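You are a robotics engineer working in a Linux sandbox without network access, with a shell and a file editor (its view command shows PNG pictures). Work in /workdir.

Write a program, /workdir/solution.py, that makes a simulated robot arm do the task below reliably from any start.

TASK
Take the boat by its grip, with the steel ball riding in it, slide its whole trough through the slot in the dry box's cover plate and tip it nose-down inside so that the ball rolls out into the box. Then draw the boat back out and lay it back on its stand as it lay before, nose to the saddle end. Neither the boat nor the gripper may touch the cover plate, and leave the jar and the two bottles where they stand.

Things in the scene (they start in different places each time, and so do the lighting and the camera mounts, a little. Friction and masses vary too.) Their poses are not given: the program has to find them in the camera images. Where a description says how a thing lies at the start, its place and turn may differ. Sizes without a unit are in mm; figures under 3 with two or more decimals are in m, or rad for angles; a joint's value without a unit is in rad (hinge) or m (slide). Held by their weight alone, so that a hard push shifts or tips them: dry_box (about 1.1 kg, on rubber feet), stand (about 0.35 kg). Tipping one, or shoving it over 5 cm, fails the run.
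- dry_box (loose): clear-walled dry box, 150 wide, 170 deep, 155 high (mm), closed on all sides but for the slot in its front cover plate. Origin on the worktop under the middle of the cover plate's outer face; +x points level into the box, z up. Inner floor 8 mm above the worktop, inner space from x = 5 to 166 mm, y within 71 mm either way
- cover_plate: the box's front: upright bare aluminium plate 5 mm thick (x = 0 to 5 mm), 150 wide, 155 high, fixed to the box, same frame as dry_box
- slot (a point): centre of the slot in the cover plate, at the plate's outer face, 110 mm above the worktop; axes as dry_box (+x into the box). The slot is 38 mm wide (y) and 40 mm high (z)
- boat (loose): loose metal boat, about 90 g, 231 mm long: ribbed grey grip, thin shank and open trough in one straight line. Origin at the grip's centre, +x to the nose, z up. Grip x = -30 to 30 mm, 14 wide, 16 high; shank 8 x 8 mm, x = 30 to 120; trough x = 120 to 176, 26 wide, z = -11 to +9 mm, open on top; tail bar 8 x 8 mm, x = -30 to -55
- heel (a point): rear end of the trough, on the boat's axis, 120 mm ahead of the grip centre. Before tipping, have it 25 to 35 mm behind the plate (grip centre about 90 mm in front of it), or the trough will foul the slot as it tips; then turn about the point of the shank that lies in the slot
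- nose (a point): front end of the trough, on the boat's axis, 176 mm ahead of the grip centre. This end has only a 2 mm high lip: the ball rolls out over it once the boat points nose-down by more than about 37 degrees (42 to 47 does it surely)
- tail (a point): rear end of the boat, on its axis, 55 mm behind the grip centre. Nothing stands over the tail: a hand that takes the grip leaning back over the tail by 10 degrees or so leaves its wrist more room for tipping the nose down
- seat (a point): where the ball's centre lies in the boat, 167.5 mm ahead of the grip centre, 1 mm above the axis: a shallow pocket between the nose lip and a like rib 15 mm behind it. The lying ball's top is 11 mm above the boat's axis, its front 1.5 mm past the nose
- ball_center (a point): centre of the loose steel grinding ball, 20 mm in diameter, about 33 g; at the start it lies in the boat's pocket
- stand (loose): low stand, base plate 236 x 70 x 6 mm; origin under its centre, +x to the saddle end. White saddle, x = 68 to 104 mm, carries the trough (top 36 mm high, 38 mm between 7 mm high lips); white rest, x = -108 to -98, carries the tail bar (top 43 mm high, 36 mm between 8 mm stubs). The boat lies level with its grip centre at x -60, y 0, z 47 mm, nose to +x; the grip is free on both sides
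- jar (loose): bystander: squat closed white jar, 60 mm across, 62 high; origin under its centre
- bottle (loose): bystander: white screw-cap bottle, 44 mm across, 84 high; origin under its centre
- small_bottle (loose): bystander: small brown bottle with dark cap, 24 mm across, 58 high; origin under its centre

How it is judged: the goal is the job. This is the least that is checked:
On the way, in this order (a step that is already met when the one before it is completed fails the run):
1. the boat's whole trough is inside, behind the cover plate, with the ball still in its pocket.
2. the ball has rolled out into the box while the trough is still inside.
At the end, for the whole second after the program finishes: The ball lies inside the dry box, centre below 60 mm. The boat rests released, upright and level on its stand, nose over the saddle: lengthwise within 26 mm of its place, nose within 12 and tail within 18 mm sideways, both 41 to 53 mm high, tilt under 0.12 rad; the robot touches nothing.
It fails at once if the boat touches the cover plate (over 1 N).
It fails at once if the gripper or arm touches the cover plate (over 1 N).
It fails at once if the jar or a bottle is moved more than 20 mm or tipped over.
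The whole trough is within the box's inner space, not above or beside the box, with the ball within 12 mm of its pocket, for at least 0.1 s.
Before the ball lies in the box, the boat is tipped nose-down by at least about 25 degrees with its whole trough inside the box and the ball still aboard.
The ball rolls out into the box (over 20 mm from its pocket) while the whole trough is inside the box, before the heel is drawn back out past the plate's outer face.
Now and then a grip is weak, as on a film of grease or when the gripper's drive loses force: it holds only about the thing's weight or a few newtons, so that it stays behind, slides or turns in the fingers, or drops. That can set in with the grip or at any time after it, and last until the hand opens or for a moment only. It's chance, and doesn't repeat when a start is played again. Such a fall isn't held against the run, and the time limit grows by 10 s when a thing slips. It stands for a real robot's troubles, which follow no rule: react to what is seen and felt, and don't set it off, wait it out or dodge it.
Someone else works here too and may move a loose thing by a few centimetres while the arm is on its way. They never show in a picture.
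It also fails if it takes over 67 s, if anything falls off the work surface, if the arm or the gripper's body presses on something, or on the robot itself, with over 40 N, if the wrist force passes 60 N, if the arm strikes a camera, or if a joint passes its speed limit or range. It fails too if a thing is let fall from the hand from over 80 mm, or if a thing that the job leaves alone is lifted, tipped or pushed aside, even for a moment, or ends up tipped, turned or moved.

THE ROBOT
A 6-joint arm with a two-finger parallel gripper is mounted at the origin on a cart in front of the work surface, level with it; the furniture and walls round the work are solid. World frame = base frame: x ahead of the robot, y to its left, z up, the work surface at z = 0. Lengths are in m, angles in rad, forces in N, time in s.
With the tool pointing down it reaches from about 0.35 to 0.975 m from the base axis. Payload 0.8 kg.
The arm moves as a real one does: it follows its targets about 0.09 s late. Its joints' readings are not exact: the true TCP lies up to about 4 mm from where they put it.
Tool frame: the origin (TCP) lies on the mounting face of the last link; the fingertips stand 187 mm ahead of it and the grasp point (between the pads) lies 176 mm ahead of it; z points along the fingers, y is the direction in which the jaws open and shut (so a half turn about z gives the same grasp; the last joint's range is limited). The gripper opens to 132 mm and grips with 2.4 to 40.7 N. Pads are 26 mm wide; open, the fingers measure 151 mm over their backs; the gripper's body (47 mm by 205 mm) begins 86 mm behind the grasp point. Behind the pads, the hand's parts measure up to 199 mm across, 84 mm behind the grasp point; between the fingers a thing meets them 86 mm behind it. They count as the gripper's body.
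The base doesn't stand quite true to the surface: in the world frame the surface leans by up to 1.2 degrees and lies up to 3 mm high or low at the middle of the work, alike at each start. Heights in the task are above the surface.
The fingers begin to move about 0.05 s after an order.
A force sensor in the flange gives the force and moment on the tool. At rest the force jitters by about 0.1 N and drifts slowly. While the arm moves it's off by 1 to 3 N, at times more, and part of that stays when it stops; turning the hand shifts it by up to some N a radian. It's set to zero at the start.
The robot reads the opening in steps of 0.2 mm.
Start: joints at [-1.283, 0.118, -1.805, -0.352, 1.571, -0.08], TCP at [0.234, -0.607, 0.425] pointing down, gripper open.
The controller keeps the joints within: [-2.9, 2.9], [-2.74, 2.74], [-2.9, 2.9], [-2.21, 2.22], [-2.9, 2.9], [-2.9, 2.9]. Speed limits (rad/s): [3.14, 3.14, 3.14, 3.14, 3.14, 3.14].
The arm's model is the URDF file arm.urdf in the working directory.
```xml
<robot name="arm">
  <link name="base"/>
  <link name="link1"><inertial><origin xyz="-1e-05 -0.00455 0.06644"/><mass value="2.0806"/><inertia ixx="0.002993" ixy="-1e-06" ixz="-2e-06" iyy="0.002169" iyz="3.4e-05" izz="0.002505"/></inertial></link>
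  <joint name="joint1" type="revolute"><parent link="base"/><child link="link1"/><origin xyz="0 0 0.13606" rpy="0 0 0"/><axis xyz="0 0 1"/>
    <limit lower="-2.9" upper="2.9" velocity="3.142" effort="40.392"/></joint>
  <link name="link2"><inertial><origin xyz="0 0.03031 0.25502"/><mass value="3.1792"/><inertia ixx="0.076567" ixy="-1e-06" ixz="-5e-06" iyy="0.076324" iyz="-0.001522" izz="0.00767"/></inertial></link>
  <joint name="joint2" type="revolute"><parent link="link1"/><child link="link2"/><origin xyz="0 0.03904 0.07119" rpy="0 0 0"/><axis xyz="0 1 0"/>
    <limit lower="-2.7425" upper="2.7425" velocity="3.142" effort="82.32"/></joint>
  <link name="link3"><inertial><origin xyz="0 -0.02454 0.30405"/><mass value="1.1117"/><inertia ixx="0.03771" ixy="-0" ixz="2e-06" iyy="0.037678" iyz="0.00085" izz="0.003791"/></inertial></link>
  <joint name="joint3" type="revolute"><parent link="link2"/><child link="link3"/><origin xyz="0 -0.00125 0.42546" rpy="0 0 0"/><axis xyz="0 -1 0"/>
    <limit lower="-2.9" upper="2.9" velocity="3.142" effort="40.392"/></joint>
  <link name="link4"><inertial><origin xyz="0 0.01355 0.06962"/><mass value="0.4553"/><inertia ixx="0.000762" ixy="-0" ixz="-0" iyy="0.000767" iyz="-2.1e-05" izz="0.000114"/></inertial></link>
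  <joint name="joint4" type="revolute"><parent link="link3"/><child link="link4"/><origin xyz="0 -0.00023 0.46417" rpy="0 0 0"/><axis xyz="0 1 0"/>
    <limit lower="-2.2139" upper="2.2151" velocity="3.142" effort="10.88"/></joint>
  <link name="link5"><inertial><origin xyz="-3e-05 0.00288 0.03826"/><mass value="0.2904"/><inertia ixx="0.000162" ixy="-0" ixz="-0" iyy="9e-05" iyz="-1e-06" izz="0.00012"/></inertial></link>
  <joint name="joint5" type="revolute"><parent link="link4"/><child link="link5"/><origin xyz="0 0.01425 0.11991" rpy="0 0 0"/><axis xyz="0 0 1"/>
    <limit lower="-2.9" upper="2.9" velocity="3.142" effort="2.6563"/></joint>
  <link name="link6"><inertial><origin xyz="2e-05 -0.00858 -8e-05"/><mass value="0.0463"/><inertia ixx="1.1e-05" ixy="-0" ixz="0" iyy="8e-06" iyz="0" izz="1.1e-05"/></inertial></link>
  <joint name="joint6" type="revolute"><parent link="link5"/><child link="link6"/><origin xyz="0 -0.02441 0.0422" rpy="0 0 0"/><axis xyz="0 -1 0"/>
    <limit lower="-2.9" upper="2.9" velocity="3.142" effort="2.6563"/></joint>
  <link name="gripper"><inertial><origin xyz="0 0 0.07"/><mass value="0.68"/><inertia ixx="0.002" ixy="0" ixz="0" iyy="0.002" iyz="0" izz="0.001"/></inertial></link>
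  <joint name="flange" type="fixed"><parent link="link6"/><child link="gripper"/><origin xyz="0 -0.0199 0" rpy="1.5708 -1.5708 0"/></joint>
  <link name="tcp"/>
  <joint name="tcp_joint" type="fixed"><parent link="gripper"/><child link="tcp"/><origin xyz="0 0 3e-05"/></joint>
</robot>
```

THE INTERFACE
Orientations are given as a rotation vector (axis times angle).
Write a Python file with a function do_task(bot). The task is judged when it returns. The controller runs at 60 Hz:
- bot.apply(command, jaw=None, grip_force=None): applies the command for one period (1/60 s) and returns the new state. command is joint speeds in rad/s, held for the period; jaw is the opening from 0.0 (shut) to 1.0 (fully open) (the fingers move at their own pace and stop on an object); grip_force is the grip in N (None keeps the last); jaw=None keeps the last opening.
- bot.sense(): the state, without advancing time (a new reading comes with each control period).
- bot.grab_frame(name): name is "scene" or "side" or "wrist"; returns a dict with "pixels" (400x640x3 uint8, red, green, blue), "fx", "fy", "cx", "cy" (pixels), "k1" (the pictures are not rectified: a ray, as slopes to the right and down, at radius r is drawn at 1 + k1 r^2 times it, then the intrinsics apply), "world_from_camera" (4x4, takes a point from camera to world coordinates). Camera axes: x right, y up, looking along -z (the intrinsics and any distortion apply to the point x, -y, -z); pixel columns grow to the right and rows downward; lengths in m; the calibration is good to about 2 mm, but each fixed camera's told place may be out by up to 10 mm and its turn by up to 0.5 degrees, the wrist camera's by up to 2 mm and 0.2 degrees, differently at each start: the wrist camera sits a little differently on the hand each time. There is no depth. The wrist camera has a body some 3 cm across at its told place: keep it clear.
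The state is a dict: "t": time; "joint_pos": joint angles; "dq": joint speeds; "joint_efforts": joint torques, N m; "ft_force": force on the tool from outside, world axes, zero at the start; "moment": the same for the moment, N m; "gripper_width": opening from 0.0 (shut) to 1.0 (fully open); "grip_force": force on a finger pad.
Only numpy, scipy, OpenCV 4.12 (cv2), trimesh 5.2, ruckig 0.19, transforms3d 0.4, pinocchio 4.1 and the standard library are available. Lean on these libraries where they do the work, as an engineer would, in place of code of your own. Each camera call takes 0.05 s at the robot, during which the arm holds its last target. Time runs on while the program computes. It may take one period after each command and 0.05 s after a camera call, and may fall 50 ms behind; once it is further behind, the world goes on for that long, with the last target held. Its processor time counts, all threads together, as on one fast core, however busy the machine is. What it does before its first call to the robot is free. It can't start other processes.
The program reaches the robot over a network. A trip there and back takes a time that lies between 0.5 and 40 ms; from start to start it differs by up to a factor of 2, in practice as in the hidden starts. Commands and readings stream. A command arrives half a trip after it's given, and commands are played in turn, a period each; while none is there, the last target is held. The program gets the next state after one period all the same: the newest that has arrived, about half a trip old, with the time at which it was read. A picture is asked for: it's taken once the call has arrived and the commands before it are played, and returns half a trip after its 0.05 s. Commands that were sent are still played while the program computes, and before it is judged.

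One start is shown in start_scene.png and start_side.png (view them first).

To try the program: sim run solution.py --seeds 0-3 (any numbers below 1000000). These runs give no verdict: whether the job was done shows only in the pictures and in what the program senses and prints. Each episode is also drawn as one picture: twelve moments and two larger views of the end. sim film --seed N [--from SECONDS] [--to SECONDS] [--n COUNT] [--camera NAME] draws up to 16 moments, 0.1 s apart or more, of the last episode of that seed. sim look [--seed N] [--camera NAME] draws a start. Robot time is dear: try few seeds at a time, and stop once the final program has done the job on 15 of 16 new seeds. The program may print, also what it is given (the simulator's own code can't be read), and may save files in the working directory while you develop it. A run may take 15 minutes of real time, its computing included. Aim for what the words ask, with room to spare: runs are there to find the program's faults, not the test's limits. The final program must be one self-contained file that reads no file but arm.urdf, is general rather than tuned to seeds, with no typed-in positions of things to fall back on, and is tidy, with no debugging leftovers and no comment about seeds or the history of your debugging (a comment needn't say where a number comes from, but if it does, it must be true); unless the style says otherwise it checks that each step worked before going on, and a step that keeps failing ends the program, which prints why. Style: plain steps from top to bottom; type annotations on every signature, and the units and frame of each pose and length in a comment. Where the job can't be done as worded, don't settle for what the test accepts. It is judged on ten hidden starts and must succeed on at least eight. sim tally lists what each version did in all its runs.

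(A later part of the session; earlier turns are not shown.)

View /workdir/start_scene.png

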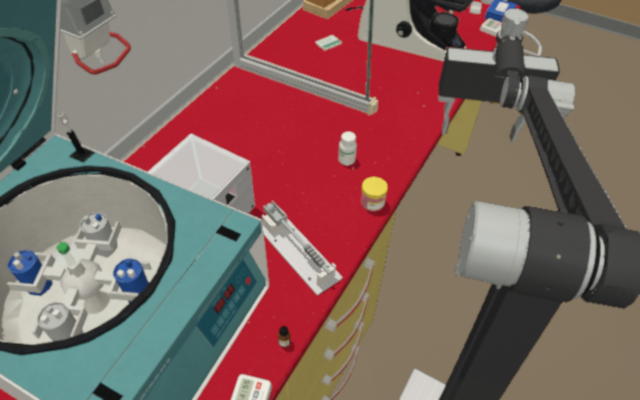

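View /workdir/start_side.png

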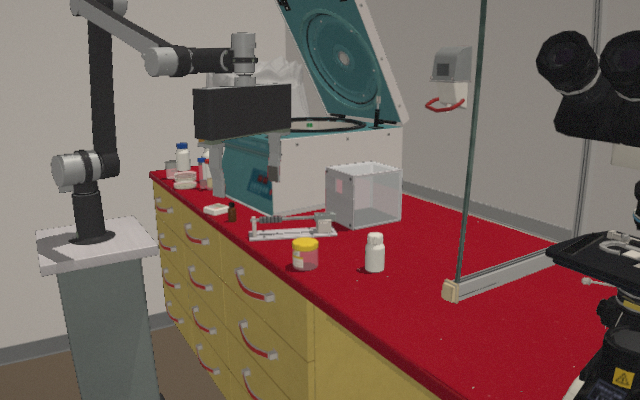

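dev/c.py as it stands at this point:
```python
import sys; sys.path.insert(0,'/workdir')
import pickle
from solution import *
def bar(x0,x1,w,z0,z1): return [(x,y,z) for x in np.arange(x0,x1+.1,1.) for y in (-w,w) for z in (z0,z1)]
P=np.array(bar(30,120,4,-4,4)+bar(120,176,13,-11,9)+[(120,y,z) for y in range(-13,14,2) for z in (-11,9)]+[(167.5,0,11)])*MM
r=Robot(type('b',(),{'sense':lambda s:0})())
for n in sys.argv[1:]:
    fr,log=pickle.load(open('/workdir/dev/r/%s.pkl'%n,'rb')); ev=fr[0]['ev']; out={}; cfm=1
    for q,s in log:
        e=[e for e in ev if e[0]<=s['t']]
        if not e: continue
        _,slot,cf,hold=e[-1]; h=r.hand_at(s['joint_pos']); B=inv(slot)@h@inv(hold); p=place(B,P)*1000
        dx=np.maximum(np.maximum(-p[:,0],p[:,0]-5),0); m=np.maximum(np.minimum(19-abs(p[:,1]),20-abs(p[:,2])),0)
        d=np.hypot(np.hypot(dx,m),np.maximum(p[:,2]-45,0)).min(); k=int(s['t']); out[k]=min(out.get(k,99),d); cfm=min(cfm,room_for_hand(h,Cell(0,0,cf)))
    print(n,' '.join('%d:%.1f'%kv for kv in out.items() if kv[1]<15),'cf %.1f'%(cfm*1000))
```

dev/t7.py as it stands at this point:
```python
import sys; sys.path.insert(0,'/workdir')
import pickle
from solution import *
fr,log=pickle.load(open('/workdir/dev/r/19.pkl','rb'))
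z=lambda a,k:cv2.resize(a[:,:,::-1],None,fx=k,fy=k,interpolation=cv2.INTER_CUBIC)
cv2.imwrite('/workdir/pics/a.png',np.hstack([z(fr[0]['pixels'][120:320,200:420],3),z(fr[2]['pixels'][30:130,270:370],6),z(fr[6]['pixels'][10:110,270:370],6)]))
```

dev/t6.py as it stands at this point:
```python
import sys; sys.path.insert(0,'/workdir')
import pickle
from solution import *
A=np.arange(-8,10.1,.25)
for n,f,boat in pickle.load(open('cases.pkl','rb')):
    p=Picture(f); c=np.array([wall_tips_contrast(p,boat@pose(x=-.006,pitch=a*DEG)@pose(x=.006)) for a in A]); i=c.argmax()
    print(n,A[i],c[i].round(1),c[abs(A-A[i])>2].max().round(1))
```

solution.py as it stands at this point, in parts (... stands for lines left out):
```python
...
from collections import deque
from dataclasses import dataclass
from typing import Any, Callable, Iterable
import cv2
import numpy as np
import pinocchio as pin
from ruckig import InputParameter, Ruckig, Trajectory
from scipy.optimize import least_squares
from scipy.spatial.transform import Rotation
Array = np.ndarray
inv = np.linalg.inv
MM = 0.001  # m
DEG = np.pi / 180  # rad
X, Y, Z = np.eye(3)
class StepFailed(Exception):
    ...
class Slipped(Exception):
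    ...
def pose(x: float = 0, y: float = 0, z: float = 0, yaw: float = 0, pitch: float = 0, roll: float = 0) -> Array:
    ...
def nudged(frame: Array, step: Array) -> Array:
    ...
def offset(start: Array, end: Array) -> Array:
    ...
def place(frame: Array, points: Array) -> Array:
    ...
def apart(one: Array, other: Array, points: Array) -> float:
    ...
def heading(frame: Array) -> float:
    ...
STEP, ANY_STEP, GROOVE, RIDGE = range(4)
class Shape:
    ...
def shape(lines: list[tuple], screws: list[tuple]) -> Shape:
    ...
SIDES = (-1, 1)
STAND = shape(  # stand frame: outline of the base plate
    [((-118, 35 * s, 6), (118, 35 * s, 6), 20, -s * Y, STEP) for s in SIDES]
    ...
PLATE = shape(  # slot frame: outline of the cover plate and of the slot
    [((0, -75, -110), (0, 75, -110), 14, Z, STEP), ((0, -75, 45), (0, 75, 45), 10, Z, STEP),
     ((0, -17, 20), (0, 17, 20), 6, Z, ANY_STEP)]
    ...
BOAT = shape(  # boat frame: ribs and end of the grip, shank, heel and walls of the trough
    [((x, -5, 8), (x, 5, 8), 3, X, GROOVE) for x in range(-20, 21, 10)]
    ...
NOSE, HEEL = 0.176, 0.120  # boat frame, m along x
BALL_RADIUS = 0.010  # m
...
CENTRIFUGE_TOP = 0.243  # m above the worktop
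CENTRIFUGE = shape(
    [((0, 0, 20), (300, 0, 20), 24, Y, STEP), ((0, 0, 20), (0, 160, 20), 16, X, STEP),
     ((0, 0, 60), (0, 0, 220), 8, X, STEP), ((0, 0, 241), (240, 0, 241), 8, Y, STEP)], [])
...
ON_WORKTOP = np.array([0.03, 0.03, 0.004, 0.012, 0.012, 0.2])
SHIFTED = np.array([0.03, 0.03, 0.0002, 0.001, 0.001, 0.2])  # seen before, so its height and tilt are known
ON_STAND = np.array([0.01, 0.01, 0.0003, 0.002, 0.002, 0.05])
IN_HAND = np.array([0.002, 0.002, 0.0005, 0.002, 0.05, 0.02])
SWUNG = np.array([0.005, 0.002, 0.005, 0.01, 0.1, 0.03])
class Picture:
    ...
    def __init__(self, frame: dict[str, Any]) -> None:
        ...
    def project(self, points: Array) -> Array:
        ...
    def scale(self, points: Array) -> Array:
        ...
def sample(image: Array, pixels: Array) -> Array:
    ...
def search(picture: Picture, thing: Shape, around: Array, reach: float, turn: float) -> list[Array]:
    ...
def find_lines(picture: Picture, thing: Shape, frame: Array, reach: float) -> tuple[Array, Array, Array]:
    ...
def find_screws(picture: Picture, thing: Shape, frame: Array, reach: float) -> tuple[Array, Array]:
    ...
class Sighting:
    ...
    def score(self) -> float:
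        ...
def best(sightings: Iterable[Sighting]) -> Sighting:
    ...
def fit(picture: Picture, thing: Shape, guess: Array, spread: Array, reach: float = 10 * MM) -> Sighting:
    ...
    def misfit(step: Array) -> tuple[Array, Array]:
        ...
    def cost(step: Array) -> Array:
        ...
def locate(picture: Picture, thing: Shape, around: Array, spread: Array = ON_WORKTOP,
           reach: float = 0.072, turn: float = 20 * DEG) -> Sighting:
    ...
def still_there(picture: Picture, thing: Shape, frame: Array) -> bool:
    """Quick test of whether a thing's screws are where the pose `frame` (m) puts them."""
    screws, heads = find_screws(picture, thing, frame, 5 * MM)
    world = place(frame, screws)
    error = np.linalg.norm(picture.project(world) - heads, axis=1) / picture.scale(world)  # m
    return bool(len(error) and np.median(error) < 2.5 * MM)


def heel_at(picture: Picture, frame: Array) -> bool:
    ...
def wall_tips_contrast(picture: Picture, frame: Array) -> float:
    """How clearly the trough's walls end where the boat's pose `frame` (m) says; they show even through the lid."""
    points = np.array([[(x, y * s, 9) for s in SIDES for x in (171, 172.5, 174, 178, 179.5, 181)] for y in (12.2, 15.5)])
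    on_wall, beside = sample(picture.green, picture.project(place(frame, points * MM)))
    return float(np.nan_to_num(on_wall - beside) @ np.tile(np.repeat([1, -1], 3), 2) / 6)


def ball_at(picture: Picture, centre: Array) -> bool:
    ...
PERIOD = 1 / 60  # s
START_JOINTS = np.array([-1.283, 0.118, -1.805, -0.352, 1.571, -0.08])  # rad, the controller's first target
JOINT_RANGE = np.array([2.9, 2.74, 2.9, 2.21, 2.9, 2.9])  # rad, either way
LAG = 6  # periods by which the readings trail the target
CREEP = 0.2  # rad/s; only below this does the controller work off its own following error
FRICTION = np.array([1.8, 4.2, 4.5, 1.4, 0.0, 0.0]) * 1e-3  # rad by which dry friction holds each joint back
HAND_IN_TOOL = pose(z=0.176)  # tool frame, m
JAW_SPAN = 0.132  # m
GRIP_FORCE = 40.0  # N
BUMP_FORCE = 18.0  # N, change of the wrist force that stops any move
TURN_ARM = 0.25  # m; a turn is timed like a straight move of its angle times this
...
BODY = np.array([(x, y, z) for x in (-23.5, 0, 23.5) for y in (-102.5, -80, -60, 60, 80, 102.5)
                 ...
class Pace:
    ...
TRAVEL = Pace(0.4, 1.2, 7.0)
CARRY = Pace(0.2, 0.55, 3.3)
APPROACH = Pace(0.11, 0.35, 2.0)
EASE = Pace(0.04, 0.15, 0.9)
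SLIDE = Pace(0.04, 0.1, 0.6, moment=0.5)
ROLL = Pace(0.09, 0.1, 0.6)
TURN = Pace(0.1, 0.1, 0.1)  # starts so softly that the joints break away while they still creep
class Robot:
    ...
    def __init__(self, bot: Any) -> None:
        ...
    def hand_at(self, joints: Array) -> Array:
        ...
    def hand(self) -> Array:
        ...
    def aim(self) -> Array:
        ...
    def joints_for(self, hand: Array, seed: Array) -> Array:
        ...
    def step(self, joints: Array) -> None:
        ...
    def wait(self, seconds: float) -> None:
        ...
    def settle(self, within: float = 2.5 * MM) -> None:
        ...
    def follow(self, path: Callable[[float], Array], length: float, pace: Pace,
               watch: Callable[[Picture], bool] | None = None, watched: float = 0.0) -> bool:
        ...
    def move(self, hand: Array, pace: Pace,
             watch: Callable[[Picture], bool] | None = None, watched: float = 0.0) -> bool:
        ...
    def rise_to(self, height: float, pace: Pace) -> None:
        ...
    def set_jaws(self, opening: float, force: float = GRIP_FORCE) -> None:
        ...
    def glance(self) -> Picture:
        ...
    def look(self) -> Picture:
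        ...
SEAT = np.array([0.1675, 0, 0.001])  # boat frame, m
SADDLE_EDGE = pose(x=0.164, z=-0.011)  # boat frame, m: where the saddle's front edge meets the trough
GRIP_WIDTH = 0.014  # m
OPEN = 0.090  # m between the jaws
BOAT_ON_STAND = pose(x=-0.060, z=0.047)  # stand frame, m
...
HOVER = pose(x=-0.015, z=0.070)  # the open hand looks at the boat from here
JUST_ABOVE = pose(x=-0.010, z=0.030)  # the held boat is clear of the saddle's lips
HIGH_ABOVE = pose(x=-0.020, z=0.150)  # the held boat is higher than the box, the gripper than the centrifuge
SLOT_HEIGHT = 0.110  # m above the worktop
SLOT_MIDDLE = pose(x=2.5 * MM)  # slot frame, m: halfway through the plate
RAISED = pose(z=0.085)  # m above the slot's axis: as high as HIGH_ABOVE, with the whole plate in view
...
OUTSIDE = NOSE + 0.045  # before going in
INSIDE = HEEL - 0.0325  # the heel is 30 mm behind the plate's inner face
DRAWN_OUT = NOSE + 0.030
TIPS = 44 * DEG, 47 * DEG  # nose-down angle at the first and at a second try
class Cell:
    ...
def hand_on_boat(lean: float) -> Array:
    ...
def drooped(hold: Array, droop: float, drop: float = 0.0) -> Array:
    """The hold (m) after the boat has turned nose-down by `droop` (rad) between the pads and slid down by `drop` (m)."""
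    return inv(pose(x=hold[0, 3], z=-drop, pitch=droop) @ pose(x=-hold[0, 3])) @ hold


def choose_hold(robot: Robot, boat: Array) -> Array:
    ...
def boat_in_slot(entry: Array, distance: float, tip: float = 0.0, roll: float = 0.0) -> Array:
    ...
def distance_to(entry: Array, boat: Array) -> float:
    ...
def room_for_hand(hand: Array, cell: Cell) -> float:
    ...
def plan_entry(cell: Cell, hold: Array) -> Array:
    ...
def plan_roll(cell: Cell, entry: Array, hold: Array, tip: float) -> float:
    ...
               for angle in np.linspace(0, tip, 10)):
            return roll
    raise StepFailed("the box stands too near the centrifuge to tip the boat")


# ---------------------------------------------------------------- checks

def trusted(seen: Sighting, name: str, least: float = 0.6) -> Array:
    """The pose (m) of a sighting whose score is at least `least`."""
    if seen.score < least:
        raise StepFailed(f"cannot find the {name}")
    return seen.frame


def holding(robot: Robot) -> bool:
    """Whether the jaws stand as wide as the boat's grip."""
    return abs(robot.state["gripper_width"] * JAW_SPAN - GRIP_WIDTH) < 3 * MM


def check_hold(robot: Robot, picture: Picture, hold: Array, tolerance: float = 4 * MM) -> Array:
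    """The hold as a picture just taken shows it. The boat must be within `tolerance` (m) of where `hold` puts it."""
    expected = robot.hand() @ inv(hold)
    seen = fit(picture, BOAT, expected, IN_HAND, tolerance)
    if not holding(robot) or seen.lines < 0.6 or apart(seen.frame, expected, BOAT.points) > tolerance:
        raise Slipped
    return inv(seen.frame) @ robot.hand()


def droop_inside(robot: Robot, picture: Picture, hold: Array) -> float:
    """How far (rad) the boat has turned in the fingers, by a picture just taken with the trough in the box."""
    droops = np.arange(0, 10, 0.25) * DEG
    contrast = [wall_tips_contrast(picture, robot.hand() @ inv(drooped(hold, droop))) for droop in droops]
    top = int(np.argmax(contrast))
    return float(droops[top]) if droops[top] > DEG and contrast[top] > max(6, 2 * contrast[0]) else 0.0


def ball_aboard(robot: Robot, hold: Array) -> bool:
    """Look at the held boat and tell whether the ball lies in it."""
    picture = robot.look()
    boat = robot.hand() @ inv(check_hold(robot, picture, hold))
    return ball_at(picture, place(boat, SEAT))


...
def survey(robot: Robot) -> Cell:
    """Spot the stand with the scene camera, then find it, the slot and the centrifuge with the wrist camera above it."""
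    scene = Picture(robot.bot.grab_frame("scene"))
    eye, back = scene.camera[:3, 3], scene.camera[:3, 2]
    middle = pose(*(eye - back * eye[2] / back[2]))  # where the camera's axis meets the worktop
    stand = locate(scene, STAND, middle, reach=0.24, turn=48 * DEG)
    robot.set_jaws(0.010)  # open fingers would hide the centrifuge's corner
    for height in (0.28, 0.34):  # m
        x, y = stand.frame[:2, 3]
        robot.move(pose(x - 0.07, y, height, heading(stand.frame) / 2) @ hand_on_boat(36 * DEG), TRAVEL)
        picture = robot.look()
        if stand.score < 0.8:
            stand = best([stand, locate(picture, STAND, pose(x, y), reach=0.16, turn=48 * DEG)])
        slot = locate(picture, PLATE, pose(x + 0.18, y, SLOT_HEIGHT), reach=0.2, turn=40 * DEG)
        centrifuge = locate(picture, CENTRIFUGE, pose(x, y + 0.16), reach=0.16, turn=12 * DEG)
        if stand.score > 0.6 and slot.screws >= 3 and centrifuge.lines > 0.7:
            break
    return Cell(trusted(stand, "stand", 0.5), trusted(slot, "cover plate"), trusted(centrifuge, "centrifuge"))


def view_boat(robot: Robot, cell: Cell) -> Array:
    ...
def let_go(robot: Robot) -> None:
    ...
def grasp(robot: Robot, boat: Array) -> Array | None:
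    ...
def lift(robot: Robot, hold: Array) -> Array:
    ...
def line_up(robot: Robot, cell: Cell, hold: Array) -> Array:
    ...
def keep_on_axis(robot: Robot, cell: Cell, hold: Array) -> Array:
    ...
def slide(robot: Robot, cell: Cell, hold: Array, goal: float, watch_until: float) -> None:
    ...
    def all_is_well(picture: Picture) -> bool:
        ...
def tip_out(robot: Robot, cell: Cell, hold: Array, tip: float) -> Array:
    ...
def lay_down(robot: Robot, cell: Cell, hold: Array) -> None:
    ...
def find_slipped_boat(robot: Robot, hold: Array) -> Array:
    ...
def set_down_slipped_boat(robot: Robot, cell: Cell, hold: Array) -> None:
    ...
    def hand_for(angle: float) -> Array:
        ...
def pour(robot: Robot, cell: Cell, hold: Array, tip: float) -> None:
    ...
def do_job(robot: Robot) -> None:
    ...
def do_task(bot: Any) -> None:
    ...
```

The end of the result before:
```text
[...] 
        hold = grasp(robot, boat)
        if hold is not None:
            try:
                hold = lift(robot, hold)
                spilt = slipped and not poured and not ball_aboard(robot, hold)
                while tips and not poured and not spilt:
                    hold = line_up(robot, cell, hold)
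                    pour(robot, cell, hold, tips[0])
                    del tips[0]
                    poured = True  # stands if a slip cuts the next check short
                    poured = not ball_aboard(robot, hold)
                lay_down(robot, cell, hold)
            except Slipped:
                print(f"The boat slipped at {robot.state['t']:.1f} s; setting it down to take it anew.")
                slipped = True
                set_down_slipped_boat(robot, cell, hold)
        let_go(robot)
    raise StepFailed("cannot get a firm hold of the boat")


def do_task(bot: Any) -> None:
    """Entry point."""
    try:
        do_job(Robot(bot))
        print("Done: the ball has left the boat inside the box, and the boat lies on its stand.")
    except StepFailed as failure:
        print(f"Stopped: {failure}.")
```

```bash
cd /workdir; python3 - <<'E'
s=open('solution.py').read()
def rep(a,b):
    global s
    assert a in s,a
    s=s.replace(a,b)
rep('bool(len(error) and np.median(error) < 2.5 * MM)','bool(len(error) and np.mean(error < 2 * MM) >= 0.5)')
rep('''    points = np.array([[(x, y * s, 9) for s in SIDES for x in (171, 172.5, 174, 178, 179.5, 181)] for y in (12.2, 15.5)])
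''','''    along = 171, 172.5, 174, 178, 179.5, 181  # boat frame, mm: three short of the tips, three beyond
    points = np.array([[(x, y * s, 9) for s in SIDES for x in along] for y in (12.2, 15.5)])
''')
rep('after the boat has turned nose-down by `droop` (rad) between the pads and slid down by `drop` (m).','after the boat has turned nose-down by `droop` (rad) in the pads and slid down by `drop` (m).')
rep('Spot the stand with the scene camera, then find it, the slot and the centrifuge with the wrist camera above it.','Spot the stand with the scene camera, then the slot and the centrifuge with the wrist camera above it.')
rep('def check_hold(robot: Robot, picture: Picture, hold: Array, tolerance: float = 4 * MM) -> Array:\n    """The hold as a picture just taken shows it. The boat must be within `tolerance` (m) of where `hold` puts it."""',
'def check_hold(robot: Robot, picture: Picture, hold: Array) -> Array:\n    """The hold as a picture just taken shows it; raises Slipped if the boat is not where `hold` puts it."""')
rep('IN_HAND, tolerance)','IN_HAND, 4 * MM)'); rep('> tolerance:','> 4 * MM:')
rep('def trusted(seen: Sighting, name: str, least: float = 0.6)','def trusted(seen: Sighting, name: str, least: float = 0.6)')
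open('solution.py','w').write(s)
E
cd dev; cat > t8.py <<'E'
import sys; sys.path.insert(0,'/workdir')
from solution import *
r=Robot(type('b',(),{'sense':lambda s:0})()); r.target=np.array([-.85,0,-2.4,-1.4,1.8,-.5]); g=np.random.default_rng(0)
cf=pose(.485,-.165,.001,3.7*DEG); bad={}; mx=0; sk=[]; cmin=1
for i in range(400):
    mv=lambda:(lambda a,d:np.array([np.cos(a),np.sin(a)])*d*(g.random()<.5))(g.uniform(0,6.3),g.uniform(.015,.04))
    st=pose(*(g.uniform([.455,-.385],[.525,-.225])+mv()),0,g.uniform(-27,4)*DEG); sl=pose(*(g.uniform([.618,-.42],[.72,-.25])+mv()),.111,g.uniform(-22,-1)*DEG)
    c=Cell(st,sl,cf); b=st@BOAT_ON_STAND
    try:
        h=choose_hold(r,b); e=plan_entry(c,h); ro=plan_roll(c,e,h,TIPS[0]); sk.append((heading(e)-heading(sl))/DEG)
        for n,T in dict(hover=b@HOVER@hand_on_boat(33*DEG),grasp=b@h,high=b@HIGH_ABOVE@h,raised=boat_in_slot(e,OUTSIDE)@RAISED@h,out=boat_in_slot(e,OUTSIDE)@h,tip=boat_in_slot(e,INSIDE,TIPS[0],ro)@h,roll=boat_in_slot(e,INSIDE,0,ro)@h).items():
            q=r.joints_for(T,r.target)
            if (abs(q)>JOINT_RANGE-.025).any(): bad.setdefault(n,[]).append((sl[:2,3].round(3).tolist(),q.round(2).tolist()))
            if room_for_hand(T,c)<.002: bad.setdefault('cf '+n,[]).append((st[:2,3].round(3).tolist(),round(heading(st)/DEG),round(room_for_hand(T,c),3)))
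    except StepFailed as x: bad.setdefault(str(x),[]).append(sl[:2,3].round(3).tolist())
for k,v in bad.items(): print(k,len(v),v[:4])
print(np.percentile(sk,[50,75,90,97]))
E
python3 t8.py
```

```text
cf grasp 1 [([0.548, -0.236], -18, -0.005)]
the box stands too near the centrifuge for the gripper to pass 1 [[0.702, -0.218]]
[ 0.    9.   16.   21.06]
```

```bash
cd /workdir; md5sum solution.py; cat dev/inj.json; cat > dev/m.py <<'E'
import sys; sys.path.insert(0,'/workdir')
import pickle
from solution import *
from scipy.ndimage import median_filter, uniform_filter1d
r=Robot(type('b',(),{'sense':lambda s:0})())
for n in sys.argv[1:]:
    fr,log=pickle.load(open('/workdir/dev/r/%s.pkl'%n,'rb')); ev=fr[0]['ev']
    if not ev: continue
    _,slot,cf,hold=ev[-1]; Mo=np.array([s['moment'] for q,s in log]); t=np.array([s['t'] for q,s in log])
    d=np.array([np.linalg.norm((r.hand_at(s['joint_pos'])@inv(hold))[:3,3]-slot[:3,3]) for q,s in log])
    hp=np.linalg.norm(uniform_filter1d(Mo,3,axis=0)-median_filter(Mo,(41,1)),axis=1)*(d<.18)
    print(n,'moment spike in slot %.3f at %.1f'%(hp.max(),t[hp.argmax()]))
E
sim run dev/rec.py --seeds 100-103 | grep -v -e centrif -e ' stand \[' -e drawn; sim run dev/rec.py --seeds 104-107 | grep -v -e centrif -e ' stand \[' -e drawn; cd dev; python3 c.py $(seq 21 28) | python3 -c "
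import sys
for l in sys.stdin:
    w=l.split(); print(w[0],min([float(x.split(':')[1]) for x in w if ':' in x] or [99]),w[-2:])"; python3 m.py 8 $(seq 21 28)
```

```text
518de091d1eff35c691e5bd6090fbefc  solution.py
{}
seed 100: ran (40.14 s, 1.61 s of it while the program computed)
  peaks (forces smoothed over 0.04 s; joint_speed as a share of its limit): {'wrist_N': 1.99, 'joint_speed': 0.31}
  printed:
    2.6 cover plate [674.1, -312.3, 110.7] [-20.6, -0.2, -0.3] 1.0 4
    h0.5 h0.2 10.1 cover plate [673.3, -311.7, 110.6] [-20.6, -0.3, -0.4] 0.82 4
    h0.3 17.7 roll 0 skew 12
    Done: the ball has left the boat inside the box, and the boat lies on its stand.
    rec 24
seed 101: ran (40.19 s, 1.43 s of it while the program computed)
  peaks (forces smoothed over 0.04 s; joint_speed as a share of its limit): {'wrist_N': 1.96, 'joint_speed': 0.32}
  printed:
    2.3 cover plate [668.3, -368.8, 111.7] [-9.4, -0.1, -0.5] 1.0 4
    h0.8 h0.7 10.0 cover plate [668.0, -368.3, 111.3] [-9.5, -0.1, -0.6] 0.82 4
    h0.7 17.7 roll 0 skew 0
    Done: the ball has left the boat inside the box, and the boat lies on its stand.
    rec 22
seed 102: ran (43.15 s, 1.57 s of it while the program computed)
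  peaks (forces smoothed over 0.04 s; joint_speed as a share of its limit): {'wrist_N': 1.95, 'joint_speed': 0.27}; upsets: ['dry_box was moved 26 mm at 4.9 s']
  printed:
    2.4 cover plate [673.9, -260.6, 110.3] [-15.4, -0.1, -0.5] 0.88 3
    h0.6 h0.2 9.7 cover plate [649.9, -251.8, 109.8] [-15.3, -0.2, -0.6] 0.62 3
    h0.7 10.6 cover plate [649.8, -251.8, 109.7] [-15.3, -0.2, -0.5] 0.8 4
    h0.9 18.3 roll 6 skew 23
    Done: the ball has left the boat inside the box, and the boat lies on its stand.
    rec 21
seed 103: ran (47.83 s, 2.51 s of it while the program computed)
  peaks (forces smoothed over 0.04 s; joint_speed as a share of its limit): {'wrist_N': 2.09, 'joint_speed': 0.32}; upsets: ['dry_box was moved 18 mm at 4.5 s']
  printed:
    2.3 cover plate [650.9, -340.1, 110.1] [-4.1, 0.1, -0.4] 0.98 4
    The boat slipped at 7.2 s; setting it down to take it anew.
    8.1 boat in the hand [424.3, -340.8, 48.5] [-6.8, 0.5, -0.2] 0.88 0
    h0.8 h0.8 ball True h0.6 16.8 cover plate [650.7, -357.4, 110.4] [-4.3, 0.2, -0.6] 0.75 4
    h1.2 18.0 cover plate [650.5, -357.5, 110.4] [-4.2, 0.0, -0.5] 0.79 4
    h0.8 25.6 roll 0 skew 0
    Done: the ball has left the boat inside the box, and the boat lies on its stand.
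    rec 23
4 run
seed 104: ran (39.68 s, 1.54 s of it while the program computed)
  peaks (forces smoothed over 0.04 s; joint_speed as a share of its limit): {'wrist_N': 2.01, 'joint_speed': 0.3}
  printed:
    2.4 cover plate [642.0, -393.6, 112.2] [-18.9, -0.2, -0.5] 1.0 4
    h0.3 h0.4 9.6 cover plate [641.4, -392.4, 112.3] [-18.9, -0.4, -0.6] 0.8 4
    h0.1 17.3 roll 0 skew 0
    Done: the ball has left the boat inside the box, and the boat lies on its stand.
    rec 25
seed 105: ran (36.67 s, 1.13 s of it while the program computed)
  peaks (forces smoothed over 0.04 s; joint_speed as a share of its limit): {'wrist_N': 3.2, 'joint_speed': 0.33}; upsets: ['dry_box was moved 29 mm at 13.5 s']
  printed:
    2.3 cover plate [674.2, -277.8, 110.8] [-11.1, -0.2, -0.6] 0.84 4
    h0.7 h0.7 9.7 cover plate [674.8, -277.5, 111.1] [-11.1, -0.2, -0.6] 0.84 4
    h1.1 13.6 MOVED
    h0.7 13.8 MOVED
    13.8 cover plate [696.8, -258.0, 110.9] [-11.2, -0.2, -0.6] 0.48 2
    h0.9 20.8 roll 4 skew 18
    The boat drooped by 5.2 degrees in the box; levelling it.
    Stopped: the hand or the boat ran into something.
    rec 28
seed 106: ran (40.28 s, 1.49 s of it while the program computed)
  peaks (forces smoothed over 0.04 s; joint_speed as a share of its limit): {'wrist_N': 2.06, 'joint_speed': 0.3}
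  printed:
    2.4 cover plate [691.8, -371.8, 111.7] [-12.1, -0.0, -0.4] 1.0 4
    h0.6 h0.5 9.9 cover plate [690.8, -371.5, 112.2] [-12.0, -0.3, -0.3] 0.82 4
    h0.2 17.5 roll 0 skew 0
    Done: the ball has left the boat inside the box, and the boat lies on its stand.
    rec 27
seed 107: ran (40.14 s, 1.61 s of it while the program computed)
  peaks (forces smoothed over 0.04 s; joint_speed as a share of its limit): {'wrist_N': 2.06, 'joint_speed': 0.3}
  printed:
    2.5 cover plate [677.9, -288.7, 111.1] [-6.5, -0.1, -0.4] 1.0 4
    h0.6 h0.2 10.1 cover plate [677.3, -288.5, 110.9] [-6.5, -0.2, -0.4] 0.86 4
    h0.2 17.8 roll 0 skew 5
    Done: the ball has left the boat inside the box, and the boat lies on its stand.
    rec 26
4 run
21 3.1 ['cf', '4.4']
22 5.7 ['cf', '50.2']
23 5.7 ['cf', '64.4']
24 4.9 ['cf', '12.2']
25 5.8 ['cf', '46.7']
26 5.3 ['cf', '14.2']
27 5.8 ['cf', '35.9']
28 3.4 ['cf', '6.9']
8 moment spike in slot 0.070 at 18.9
21 moment spike in slot 0.044 at 27.0
22 moment spike in slot 0.050 at 25.2
23 moment spike in slot 0.057 at 36.0
24 moment spike in slot 0.035 at 23.4
25 moment spike in slot 0.045 at 24.9
26 moment spike in slot 0.060 at 17.2
27 moment spike in slot 0.052 at 25.1
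28 moment spike in slot 0.118 at 35.4
```

```bash
cd /workdir/dev; python3 v.py 28; cat > t7.py <<'E'
import sys; sys.path.insert(0,'/workdir')
import pickle
from solution import *
fr,log=pickle.load(open('/workdir/dev/r/28.pkl','rb'))
z=lambda a,k:cv2.resize(a[:,:,::-1],None,fx=k,fy=k,interpolation=cv2.INTER_CUBIC)
F=[f for f in fr if f['s']['t']>20.5]; print([round(f['s']['t'],1) for f in F])
cv2.imwrite('/workdir/pics/a.png',np.hstack([z(f['pixels'][0:340,260:360],3) for f in F[:6]]))
E
python3 t7.py
```

View /workdir/pics/a.png

View /workdir/pics/b.png

```text
[20.8, 31.2, 32.5, 32.6, 32.7, 34.2]
```

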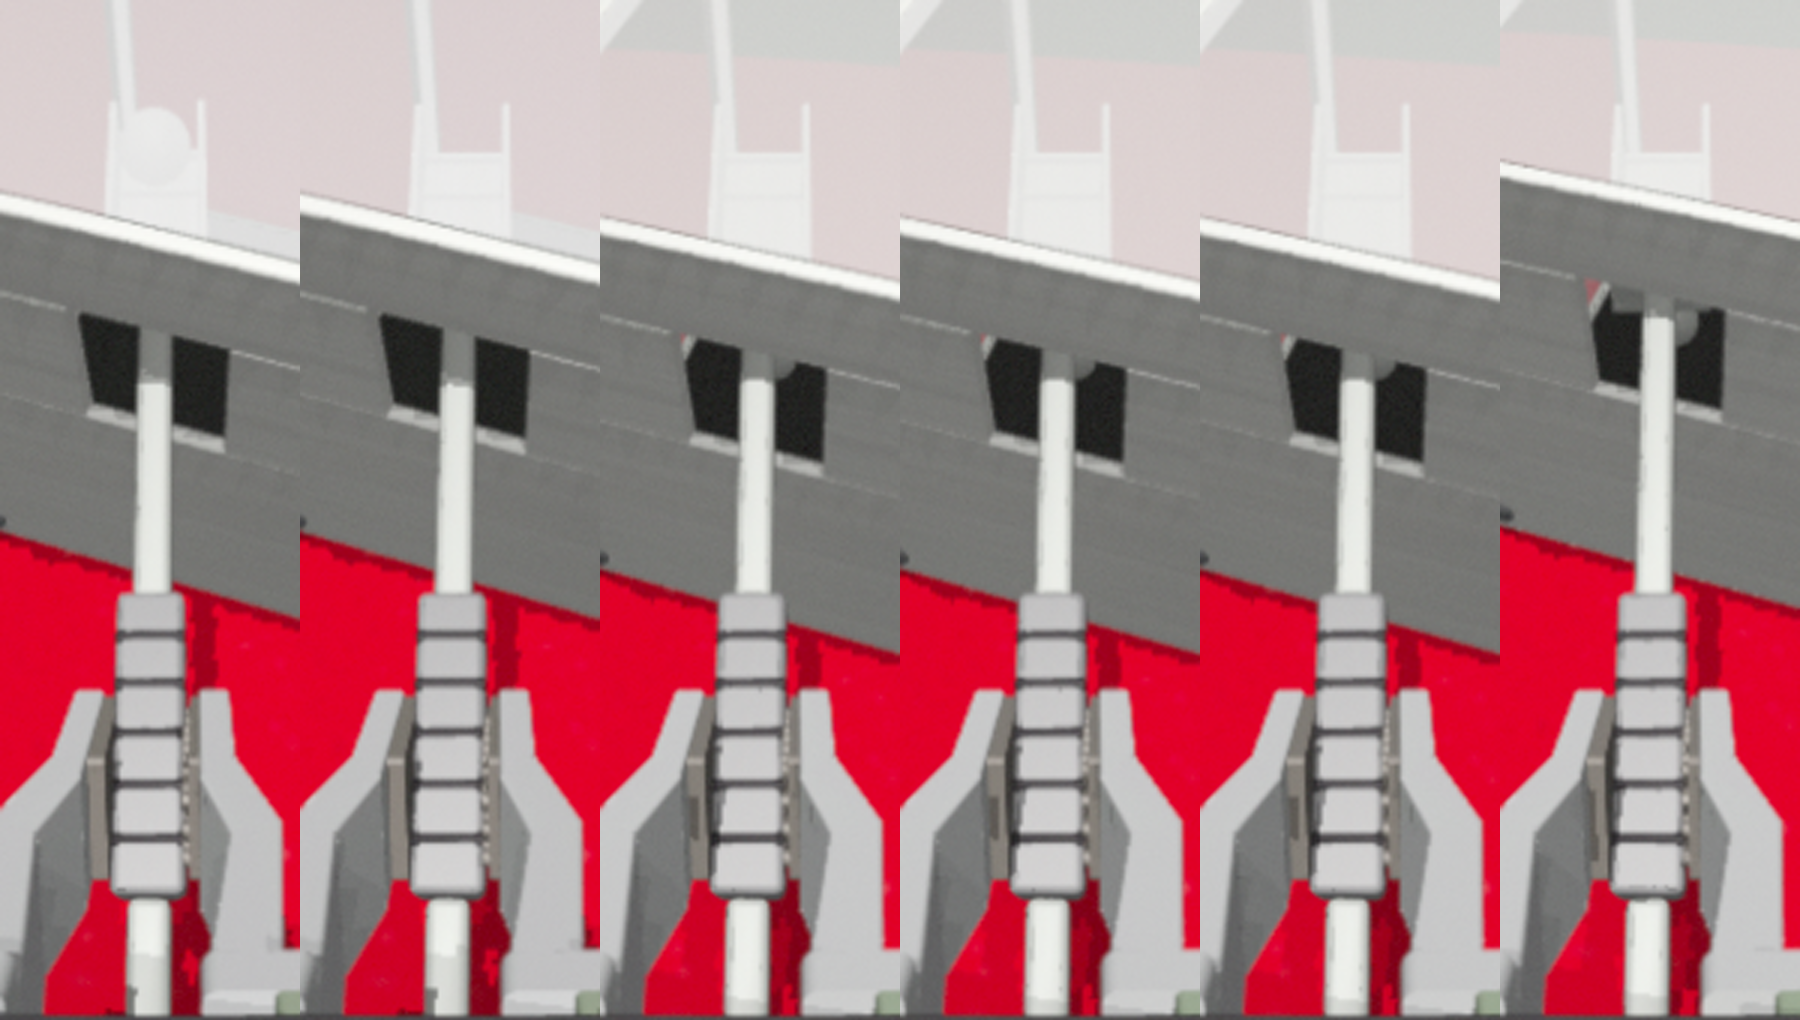

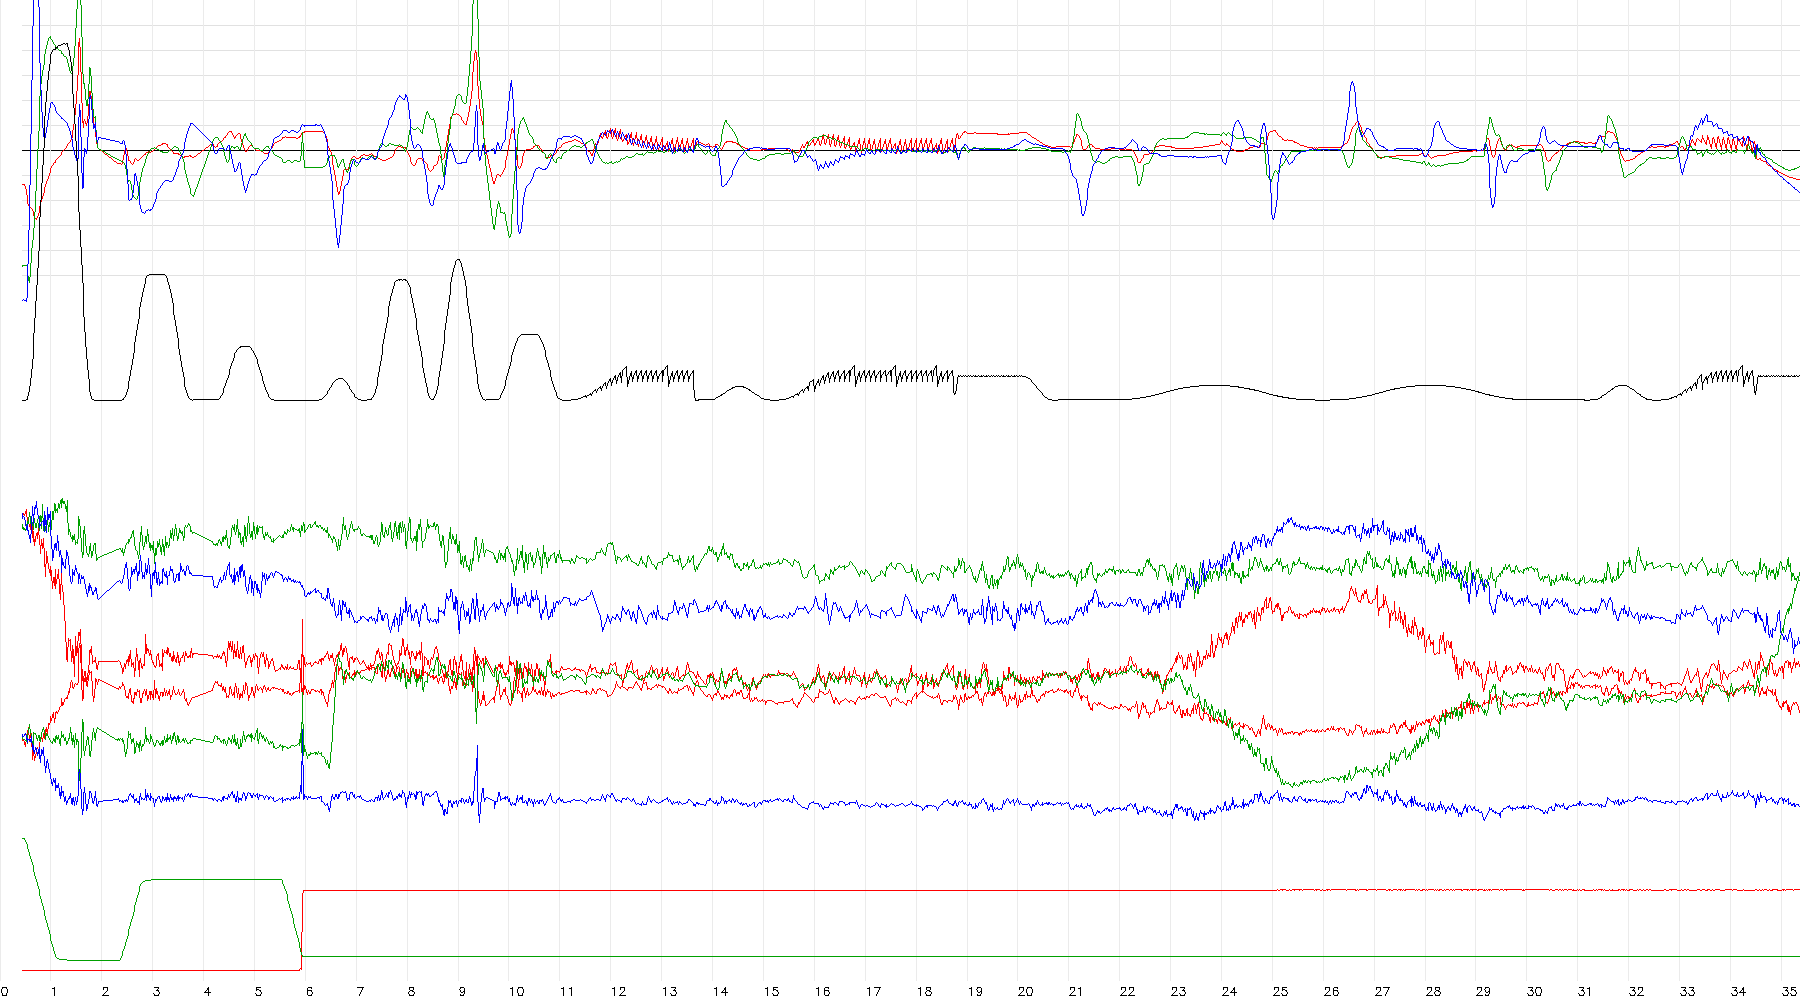

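```bash
cd /workdir/dev; cat > t6.py <<'E'
import sys; sys.path.insert(0,'/workdir')
import pickle
from solution import *
r=Robot(type('b',(),{'sense':lambda s:0})()); A=np.arange(-1.5,10,.25); cases=[]
for n in list(range(6,13))+[14]+list(range(17,29)):
    fr,log=pickle.load(open('/workdir/dev/r/%s.pkl'%n,'rb')); ev=fr[0]['ev']; got=[]
    for f in fr[3:]:
        e=[e for e in ev if e[0]<f['s']['t']-.2]
        if not e or f['name']!='wrist' or abs(f['s']['dq']).max()>.08: continue
        _,slot,cf,hold=e[-1]; hand=r.hand_at(f['s']['joint_pos']); boat=hand@inv(hold)
        if np.linalg.norm(boat[:3,3]-slot[:3,3])<.089 and (not got or f['s']['t']>got[-1]+4):
            got.append(f['s']['t']); cases.append((n,f,hand,hold)); p=Picture(f)
            c=np.array([wall_tips_contrast(p,hand@inv(drooped(hold,a*DEG))) for a in A]); near=abs(A)<=1.5
            pts,h,nr=find_lines(p,BOAT,boat,2.5*MM); m=(pts[:,2]>.0075)&(abs(pts[:,1])<.006)&(pts[:,0]<.031); e=((p.project(place(boat,pts))-h)*nr).sum(1)[m]
            print(n,'%.1f'%f['s']['t'],'near %.1f@%.2f'%(c[near].max(),A[near][c[near].argmax()]),'far %.1f@%.2f'%(c[~near].max(),A[~near][c[~near].argmax()]),'ribs %.2f'%np.median(abs(e)))
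pickle.dump(cases,open('cases2.pkl','wb'))
E
python3 t6.py
```

```text
6 16.6 near 15.4@0.25 far 1.4@4.25 ribs 0.29
6 25.4 near 16.8@0.25 far 3.7@5.75 ribs 0.35
7 15.8 near 21.4@0.00 far 2.4@3.00 ribs 0.27
7 23.6 near 20.9@0.00 far 1.4@5.75 ribs 0.75
8 16.4 near 17.6@0.00 far 4.6@3.75 ribs 0.21
8 25.9 near 19.1@0.25 far 2.5@4.00 ribs 0.82
9 17.3 near 21.3@0.00 far 2.4@3.75 ribs 0.21
9 26.7 near 17.2@0.25 far 2.9@4.75 ribs 0.25
10 17.4 near 9.1@0.00 far 1.4@6.50 ribs 0.13
10 24.7 near 7.1@0.00 far 1.6@5.00 ribs 0.54
11 18.6 near 16.7@0.25 far 1.7@5.50 ribs 0.48
11 25.9 near 13.5@0.50 far 3.2@1.75 ribs 0.27
12 30.5 near 22.5@-0.25 far 1.9@4.00 ribs 0.21
12 37.8 near 24.9@-0.25 far 2.4@2.75 ribs 0.88
14 18.3 near 20.7@0.25 far 0.9@6.00 ribs 0.24
14 28.2 near 10.7@0.25 far 3.7@5.00 ribs 0.22
17 17.7 near 0.4@1.00 far 7.1@4.25 ribs 0.57
17 27.4 near 5.9@0.25 far 4.5@5.00 ribs 0.94
18 21.6 near 17.1@0.00 far 1.8@3.75 ribs 0.35
18 33.0 near 12.2@0.25 far 3.0@5.00 ribs 0.34
19 18.4 near 10.5@0.00 far 1.9@2.00 ribs 0.20
19 26.7 near 10.7@0.50 far 1.6@3.75 ribs 0.15
20 24.0 near 24.9@-0.25 far 2.2@3.75 ribs 0.09
20 32.4 near 25.3@0.25 far 2.7@3.75 ribs 0.14
21 18.3 near 15.9@0.25 far 1.4@6.50 ribs 0.57
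21 29.1 near 10.8@0.75 far 2.5@5.75 ribs 0.47
22 17.7 near 19.7@0.00 far 6.8@3.50 ribs 0.25
22 26.1 near 21.8@0.50 far 3.7@1.75 ribs 0.29
23 25.6 near 14.2@-0.25 far 5.0@3.00 ribs 0.59
23 34.0 near 16.2@0.00 far 1.3@3.00 ribs 0.68
24 17.7 near 16.8@0.00 far 2.2@3.25 ribs 0.27
24 26.1 near 17.1@0.25 far 2.0@5.50 ribs 0.30
25 17.3 near 13.0@0.00 far 0.9@3.75 ribs 0.19
25 25.7 near 10.3@0.25 far 1.1@6.00 ribs 0.21
26 17.8 near 28.1@-0.25 far 2.8@3.25 ribs 0.12
26 26.2 near 27.4@0.25 far 4.2@4.25 ribs 0.16
27 17.5 near 3.6@0.25 far 1.4@6.75 ribs 0.18
27 25.9 near 2.7@0.50 far 0.6@6.75 ribs 0.23
28 20.8 near 19.6@0.00 far 2.3@5.00 ribs 0.89
28 31.2 near 1.9@1.00 far 10.2@5.25 ribs 0.73
```

```bash
cd /workdir; python3 - <<'E'
s=open('solution.py').read()
def between(a,b,new):
    global s
    i=s.index(a); j=s.index(b,i); s=s[:i]+new+s[j:]
between('    droops = np.arange(0, 10','def ball_aboard','''    droops = np.arange(-1.5, 10, 0.25) * DEG
    boats = [robot.hand() @ inv(drooped(hold, droop)) for droop in droops]
    contrast = np.array([max(wall_tips_contrast(picture, boat @ pose(y=y * MM)) for y in np.arange(-2, 2.1, 0.5))
                         for boat in boats])
    # Other edges can pass for the tips, so the tips must also be missing from their old place.
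    missing = contrast[droops < 1.6 * DEG].max() < 0.3 * contrast.max()
    return float(droops[contrast.argmax()]) if missing and contrast.max() > 10 else 0.0


''')
open('solution.py','w').write(s)
E
cd dev; cat > t6.py <<'E'
import sys; sys.path.insert(0,'/workdir')
import pickle,time
from solution import *
A=np.arange(-1.5,10,.25); R=lambda h:type('r',(),{'hand':lambda s:h})()
for n,f,hand,hold in pickle.load(open('cases2.pkl','rb')):
    p=Picture(f); c=np.array([max(wall_tips_contrast(p,hand@inv(drooped(hold,a*DEG))@pose(y=y*MM)) for y in np.arange(-2,2.1,.5)) for a in A]); near=A<1.6; far=A>2.2
    t=time.time(); d=droop_inside(R(hand),p,hold)/DEG; t=time.time()-t
    print(n,'near %.1f far %.1f'%(c[near].max(),c[far].max()),'->',round(d,2),'| faked 3,6:',[round(droop_inside(R(hand),p,drooped(hold,-k*DEG))/DEG,2) for k in (3,6)],'%.3f'%t)
E
python3 t6.py
```

```text
6 near 15.4 far 6.9 -> 0.0 | faked 3,6: [3.25, 6.25] 0.021
6 near 16.8 far 7.4 -> 0.0 | faked 3,6: [3.25, 6.25] 0.021
7 near 22.3 far 8.4 -> 0.0 | faked 3,6: [3.0, 6.0] 0.021
7 near 20.9 far 9.0 -> 0.0 | faked 3,6: [3.0, 6.0] 0.021
8 near 18.5 far 7.2 -> 0.0 | faked 3,6: [3.0, 6.0] 0.021
8 near 19.8 far 8.7 -> 0.0 | faked 3,6: [3.5, 6.5] 0.021
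9 near 21.3 far 7.9 -> 0.0 | faked 3,6: [3.0, 6.0] 0.020
9 near 21.6 far 11.0 -> 0.0 | faked 3,6: [3.25, 6.25] 0.022
10 near 9.3 far 4.3 -> 0.0 | faked 3,6: [0.0, 0.0] 0.020
10 near 8.6 far 4.0 -> 0.0 | faked 3,6: [0.0, 0.0] 0.020
11 near 17.4 far 7.5 -> 0.0 | faked 3,6: [3.0, 6.0] 0.020
11 near 16.4 far 8.4 -> 0.0 | faked 3,6: [3.25, 6.5] 0.021
12 near 22.8 far 11.9 -> 0.0 | faked 3,6: [2.75, 5.75] 0.021
12 near 24.9 far 11.4 -> 0.0 | faked 3,6: [2.75, 5.75] 0.021
14 near 21.6 far 9.8 -> 0.0 | faked 3,6: [3.0, 6.0] 0.021
14 near 20.4 far 10.2 -> 0.0 | faked 3,6: [3.0, 6.0] 0.021
17 near 0.6 far 14.8 -> 4.0 | faked 3,6: [7.0, 9.75] 0.021
17 near 14.4 far 7.3 -> 0.0 | faked 3,6: [3.0, 6.0] 0.022
18 near 17.2 far 9.0 -> 0.0 | faked 3,6: [3.0, 6.0] 0.023
18 near 17.1 far 9.6 -> 0.0 | faked 3,6: [3.25, 6.25] 0.021
19 near 11.5 far 5.0 -> 0.0 | faked 3,6: [3.0, 6.0] 0.021
19 near 11.0 far 6.1 -> 0.0 | faked 3,6: [3.5, 6.5] 0.021
20 near 24.9 far 9.0 -> 0.0 | faked 3,6: [2.75, 5.75] 0.022
20 near 25.3 far 11.4 -> 0.0 | faked 3,6: [3.25, 6.25] 0.021
21 near 15.9 far 6.6 -> 0.0 | faked 3,6: [3.25, 6.25] 0.021
21 near 15.2 far 8.0 -> 0.0 | faked 3,6: [3.5, 6.5] 0.025
22 near 21.4 far 8.9 -> 0.0 | faked 3,6: [3.0, 6.0] 0.023
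22 near 21.8 far 10.7 -> 0.0 | faked 3,6: [3.5, 6.5] 0.022
23 near 16.1 far 7.4 -> 0.0 | faked 3,6: [2.75, 5.75] 0.021
23 near 16.2 far 7.0 -> 0.0 | faked 3,6: [3.0, 6.0] 0.024
24 near 16.9 far 7.0 -> 0.0 | faked 3,6: [3.0, 6.0] 0.022
24 near 17.1 far 7.6 -> 0.0 | faked 3,6: [3.25, 6.25] 0.022
25 near 13.0 far 6.2 -> 0.0 | faked 3,6: [3.0, 6.0] 0.021
25 near 12.5 far 6.9 -> 0.0 | faked 3,6: [3.25, 6.25] 0.022
26 near 28.1 far 10.7 -> 0.0 | faked 3,6: [2.75, 5.75] 0.021
26 near 29.2 far 13.5 -> 0.0 | faked 3,6: [3.0, 6.0] 0.021
27 near 3.6 far 2.2 -> 0.0 | faked 3,6: [0.0, 0.0] 0.021
27 near 2.9 far 2.5 -> 0.0 | faked 3,6: [0.0, 0.0] 0.023
28 near 20.5 far 10.1 -> 0.0 | faked 3,6: [3.0, 6.0] 0.021
28 near 18.4 far 11.0 -> 0.0 | faked 3,6: [3.25, 6.25] 0.022
```

```bash
cd /workdir/dev; cat > t6.py <<'E'
import sys; sys.path.insert(0,'/workdir')
import pickle,time
from solution import *
SP=np.array([0.001,0.001,0.0001,0.001,0.002,0.01]); A=np.arange(-1,1.1,.25); Ys=np.arange(-2.5,2.6,.1)
r=Robot(type('b',(),{'sense':lambda s:0})()); last=None
for n,f,hand,hold in pickle.load(open('cases2.pkl','rb')):
    if n==17: continue
    p=Picture(f); c=np.array([[wall_tips_contrast(p,hand@inv(drooped(hold,a*DEG))@pose(y=y*MM)) for y in Ys] for a in A]).max(0)
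    w=np.clip(c-.7*c.max(),0,None); b=hand@inv(hold); s=fit(p,BOAT,b,SP,2.5*MM); y=place(inv(b)@s.frame,np.array([[0,0,0],[.15,0,0],[.176,0,0]]))[:,1]*1000
    print(n,'tips y %.1f'%((w*Ys).sum()/w.sum()),'fit',y.round(1),round(s.lines,2),end='   ' if last!=n else '\n'); last=n
E
python3 t6.py
```

```text
6 tips y -0.1 fit [-0.1 -0.  -0. ] 0.88   6 tips y -0.0 fit [-0.1 -0.1 -0.1] 0.76
7 tips y 0.4 fit [0.3 0.4 0.4] 0.78   7 tips y -0.0 fit [ 0.3 -0.1 -0.2] 0.79
8 tips y 0.5 fit [0.  0.3 0.3] 0.74   8 tips y 0.3 fit [0.1 0.3 0.3] 0.82
9 tips y 0.1 fit [0.1 0.2 0.2] 0.78   9 tips y -0.7 fit [ 0.1 -0.6 -0.8] 0.79
10 tips y -0.1 fit [-0.  0.  0.] 0.74   10 tips y -0.6 fit [ 0.1 -0.4 -0.5] 0.72
11 tips y -0.2 fit [ 0.  -0.2 -0.2] 0.78   11 tips y -0.7 fit [ 0.2 -0.5 -0.6] 0.82
12 tips y 0.3 fit [0.2 0.2 0.2] 0.78   12 tips y 0.1 fit [0.3 0.2 0.2] 0.81
14 tips y -0.3 fit [-0.2 -0.5 -0.5] 0.82   14 tips y -1.0 fit [-0.2 -0.8 -1. ] 0.79
18 tips y -0.2 fit [-0.2 -0.3 -0.3] 0.75   18 tips y -0.8 fit [-0.3 -0.7 -0.8] 0.76
19 tips y 0.4 fit [-0.1  0.3  0.3] 0.71   19 tips y -0.2 fit [-0.1 -0.4 -0.4] 0.67
20 tips y 0.1 fit [0.1 0.2 0.2] 0.82   20 tips y -0.2 fit [ 0.1 -0.3 -0.4] 0.83
21 tips y -0.2 fit [-0.2 -0.3 -0.3] 0.74   21 tips y -0.8 fit [-0.2 -0.7 -0.8] 0.75
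22 tips y 0.6 fit [0.3 0.5 0.5] 0.79   22 tips y 0.2 fit [0.3 0.2 0.1] 0.79
23 tips y 0.7 fit [0.4 0.7 0.7] 0.75   23 tips y -0.0 fit [ 0.3 -0.1 -0.2] 0.75
24 tips y 0.2 fit [0.1 0.2 0.3] 0.85   24 tips y -0.3 fit [ 0.1 -0.2 -0.3] 0.81
25 tips y -0.0 fit [ 0.1 -0.  -0. ] 0.74   25 tips y -0.6 fit [ 0.1 -0.5 -0.6] 0.81
26 tips y 0.1 fit [0.  0.1 0.1] 0.86   26 tips y -0.3 fit [-0.  -0.4 -0.5] 0.88
27 tips y -0.0 fit [-0.   0.2  0.2] 0.57   27 tips y -0.5 fit [-0.1 -0.5 -0.5] 0.56
28 tips y -0.4 fit [-0.5 -0.6 -0.6] 0.81   28 tips y -1.8 fit [-0.7 -1.7 -1.8] 0.78
```

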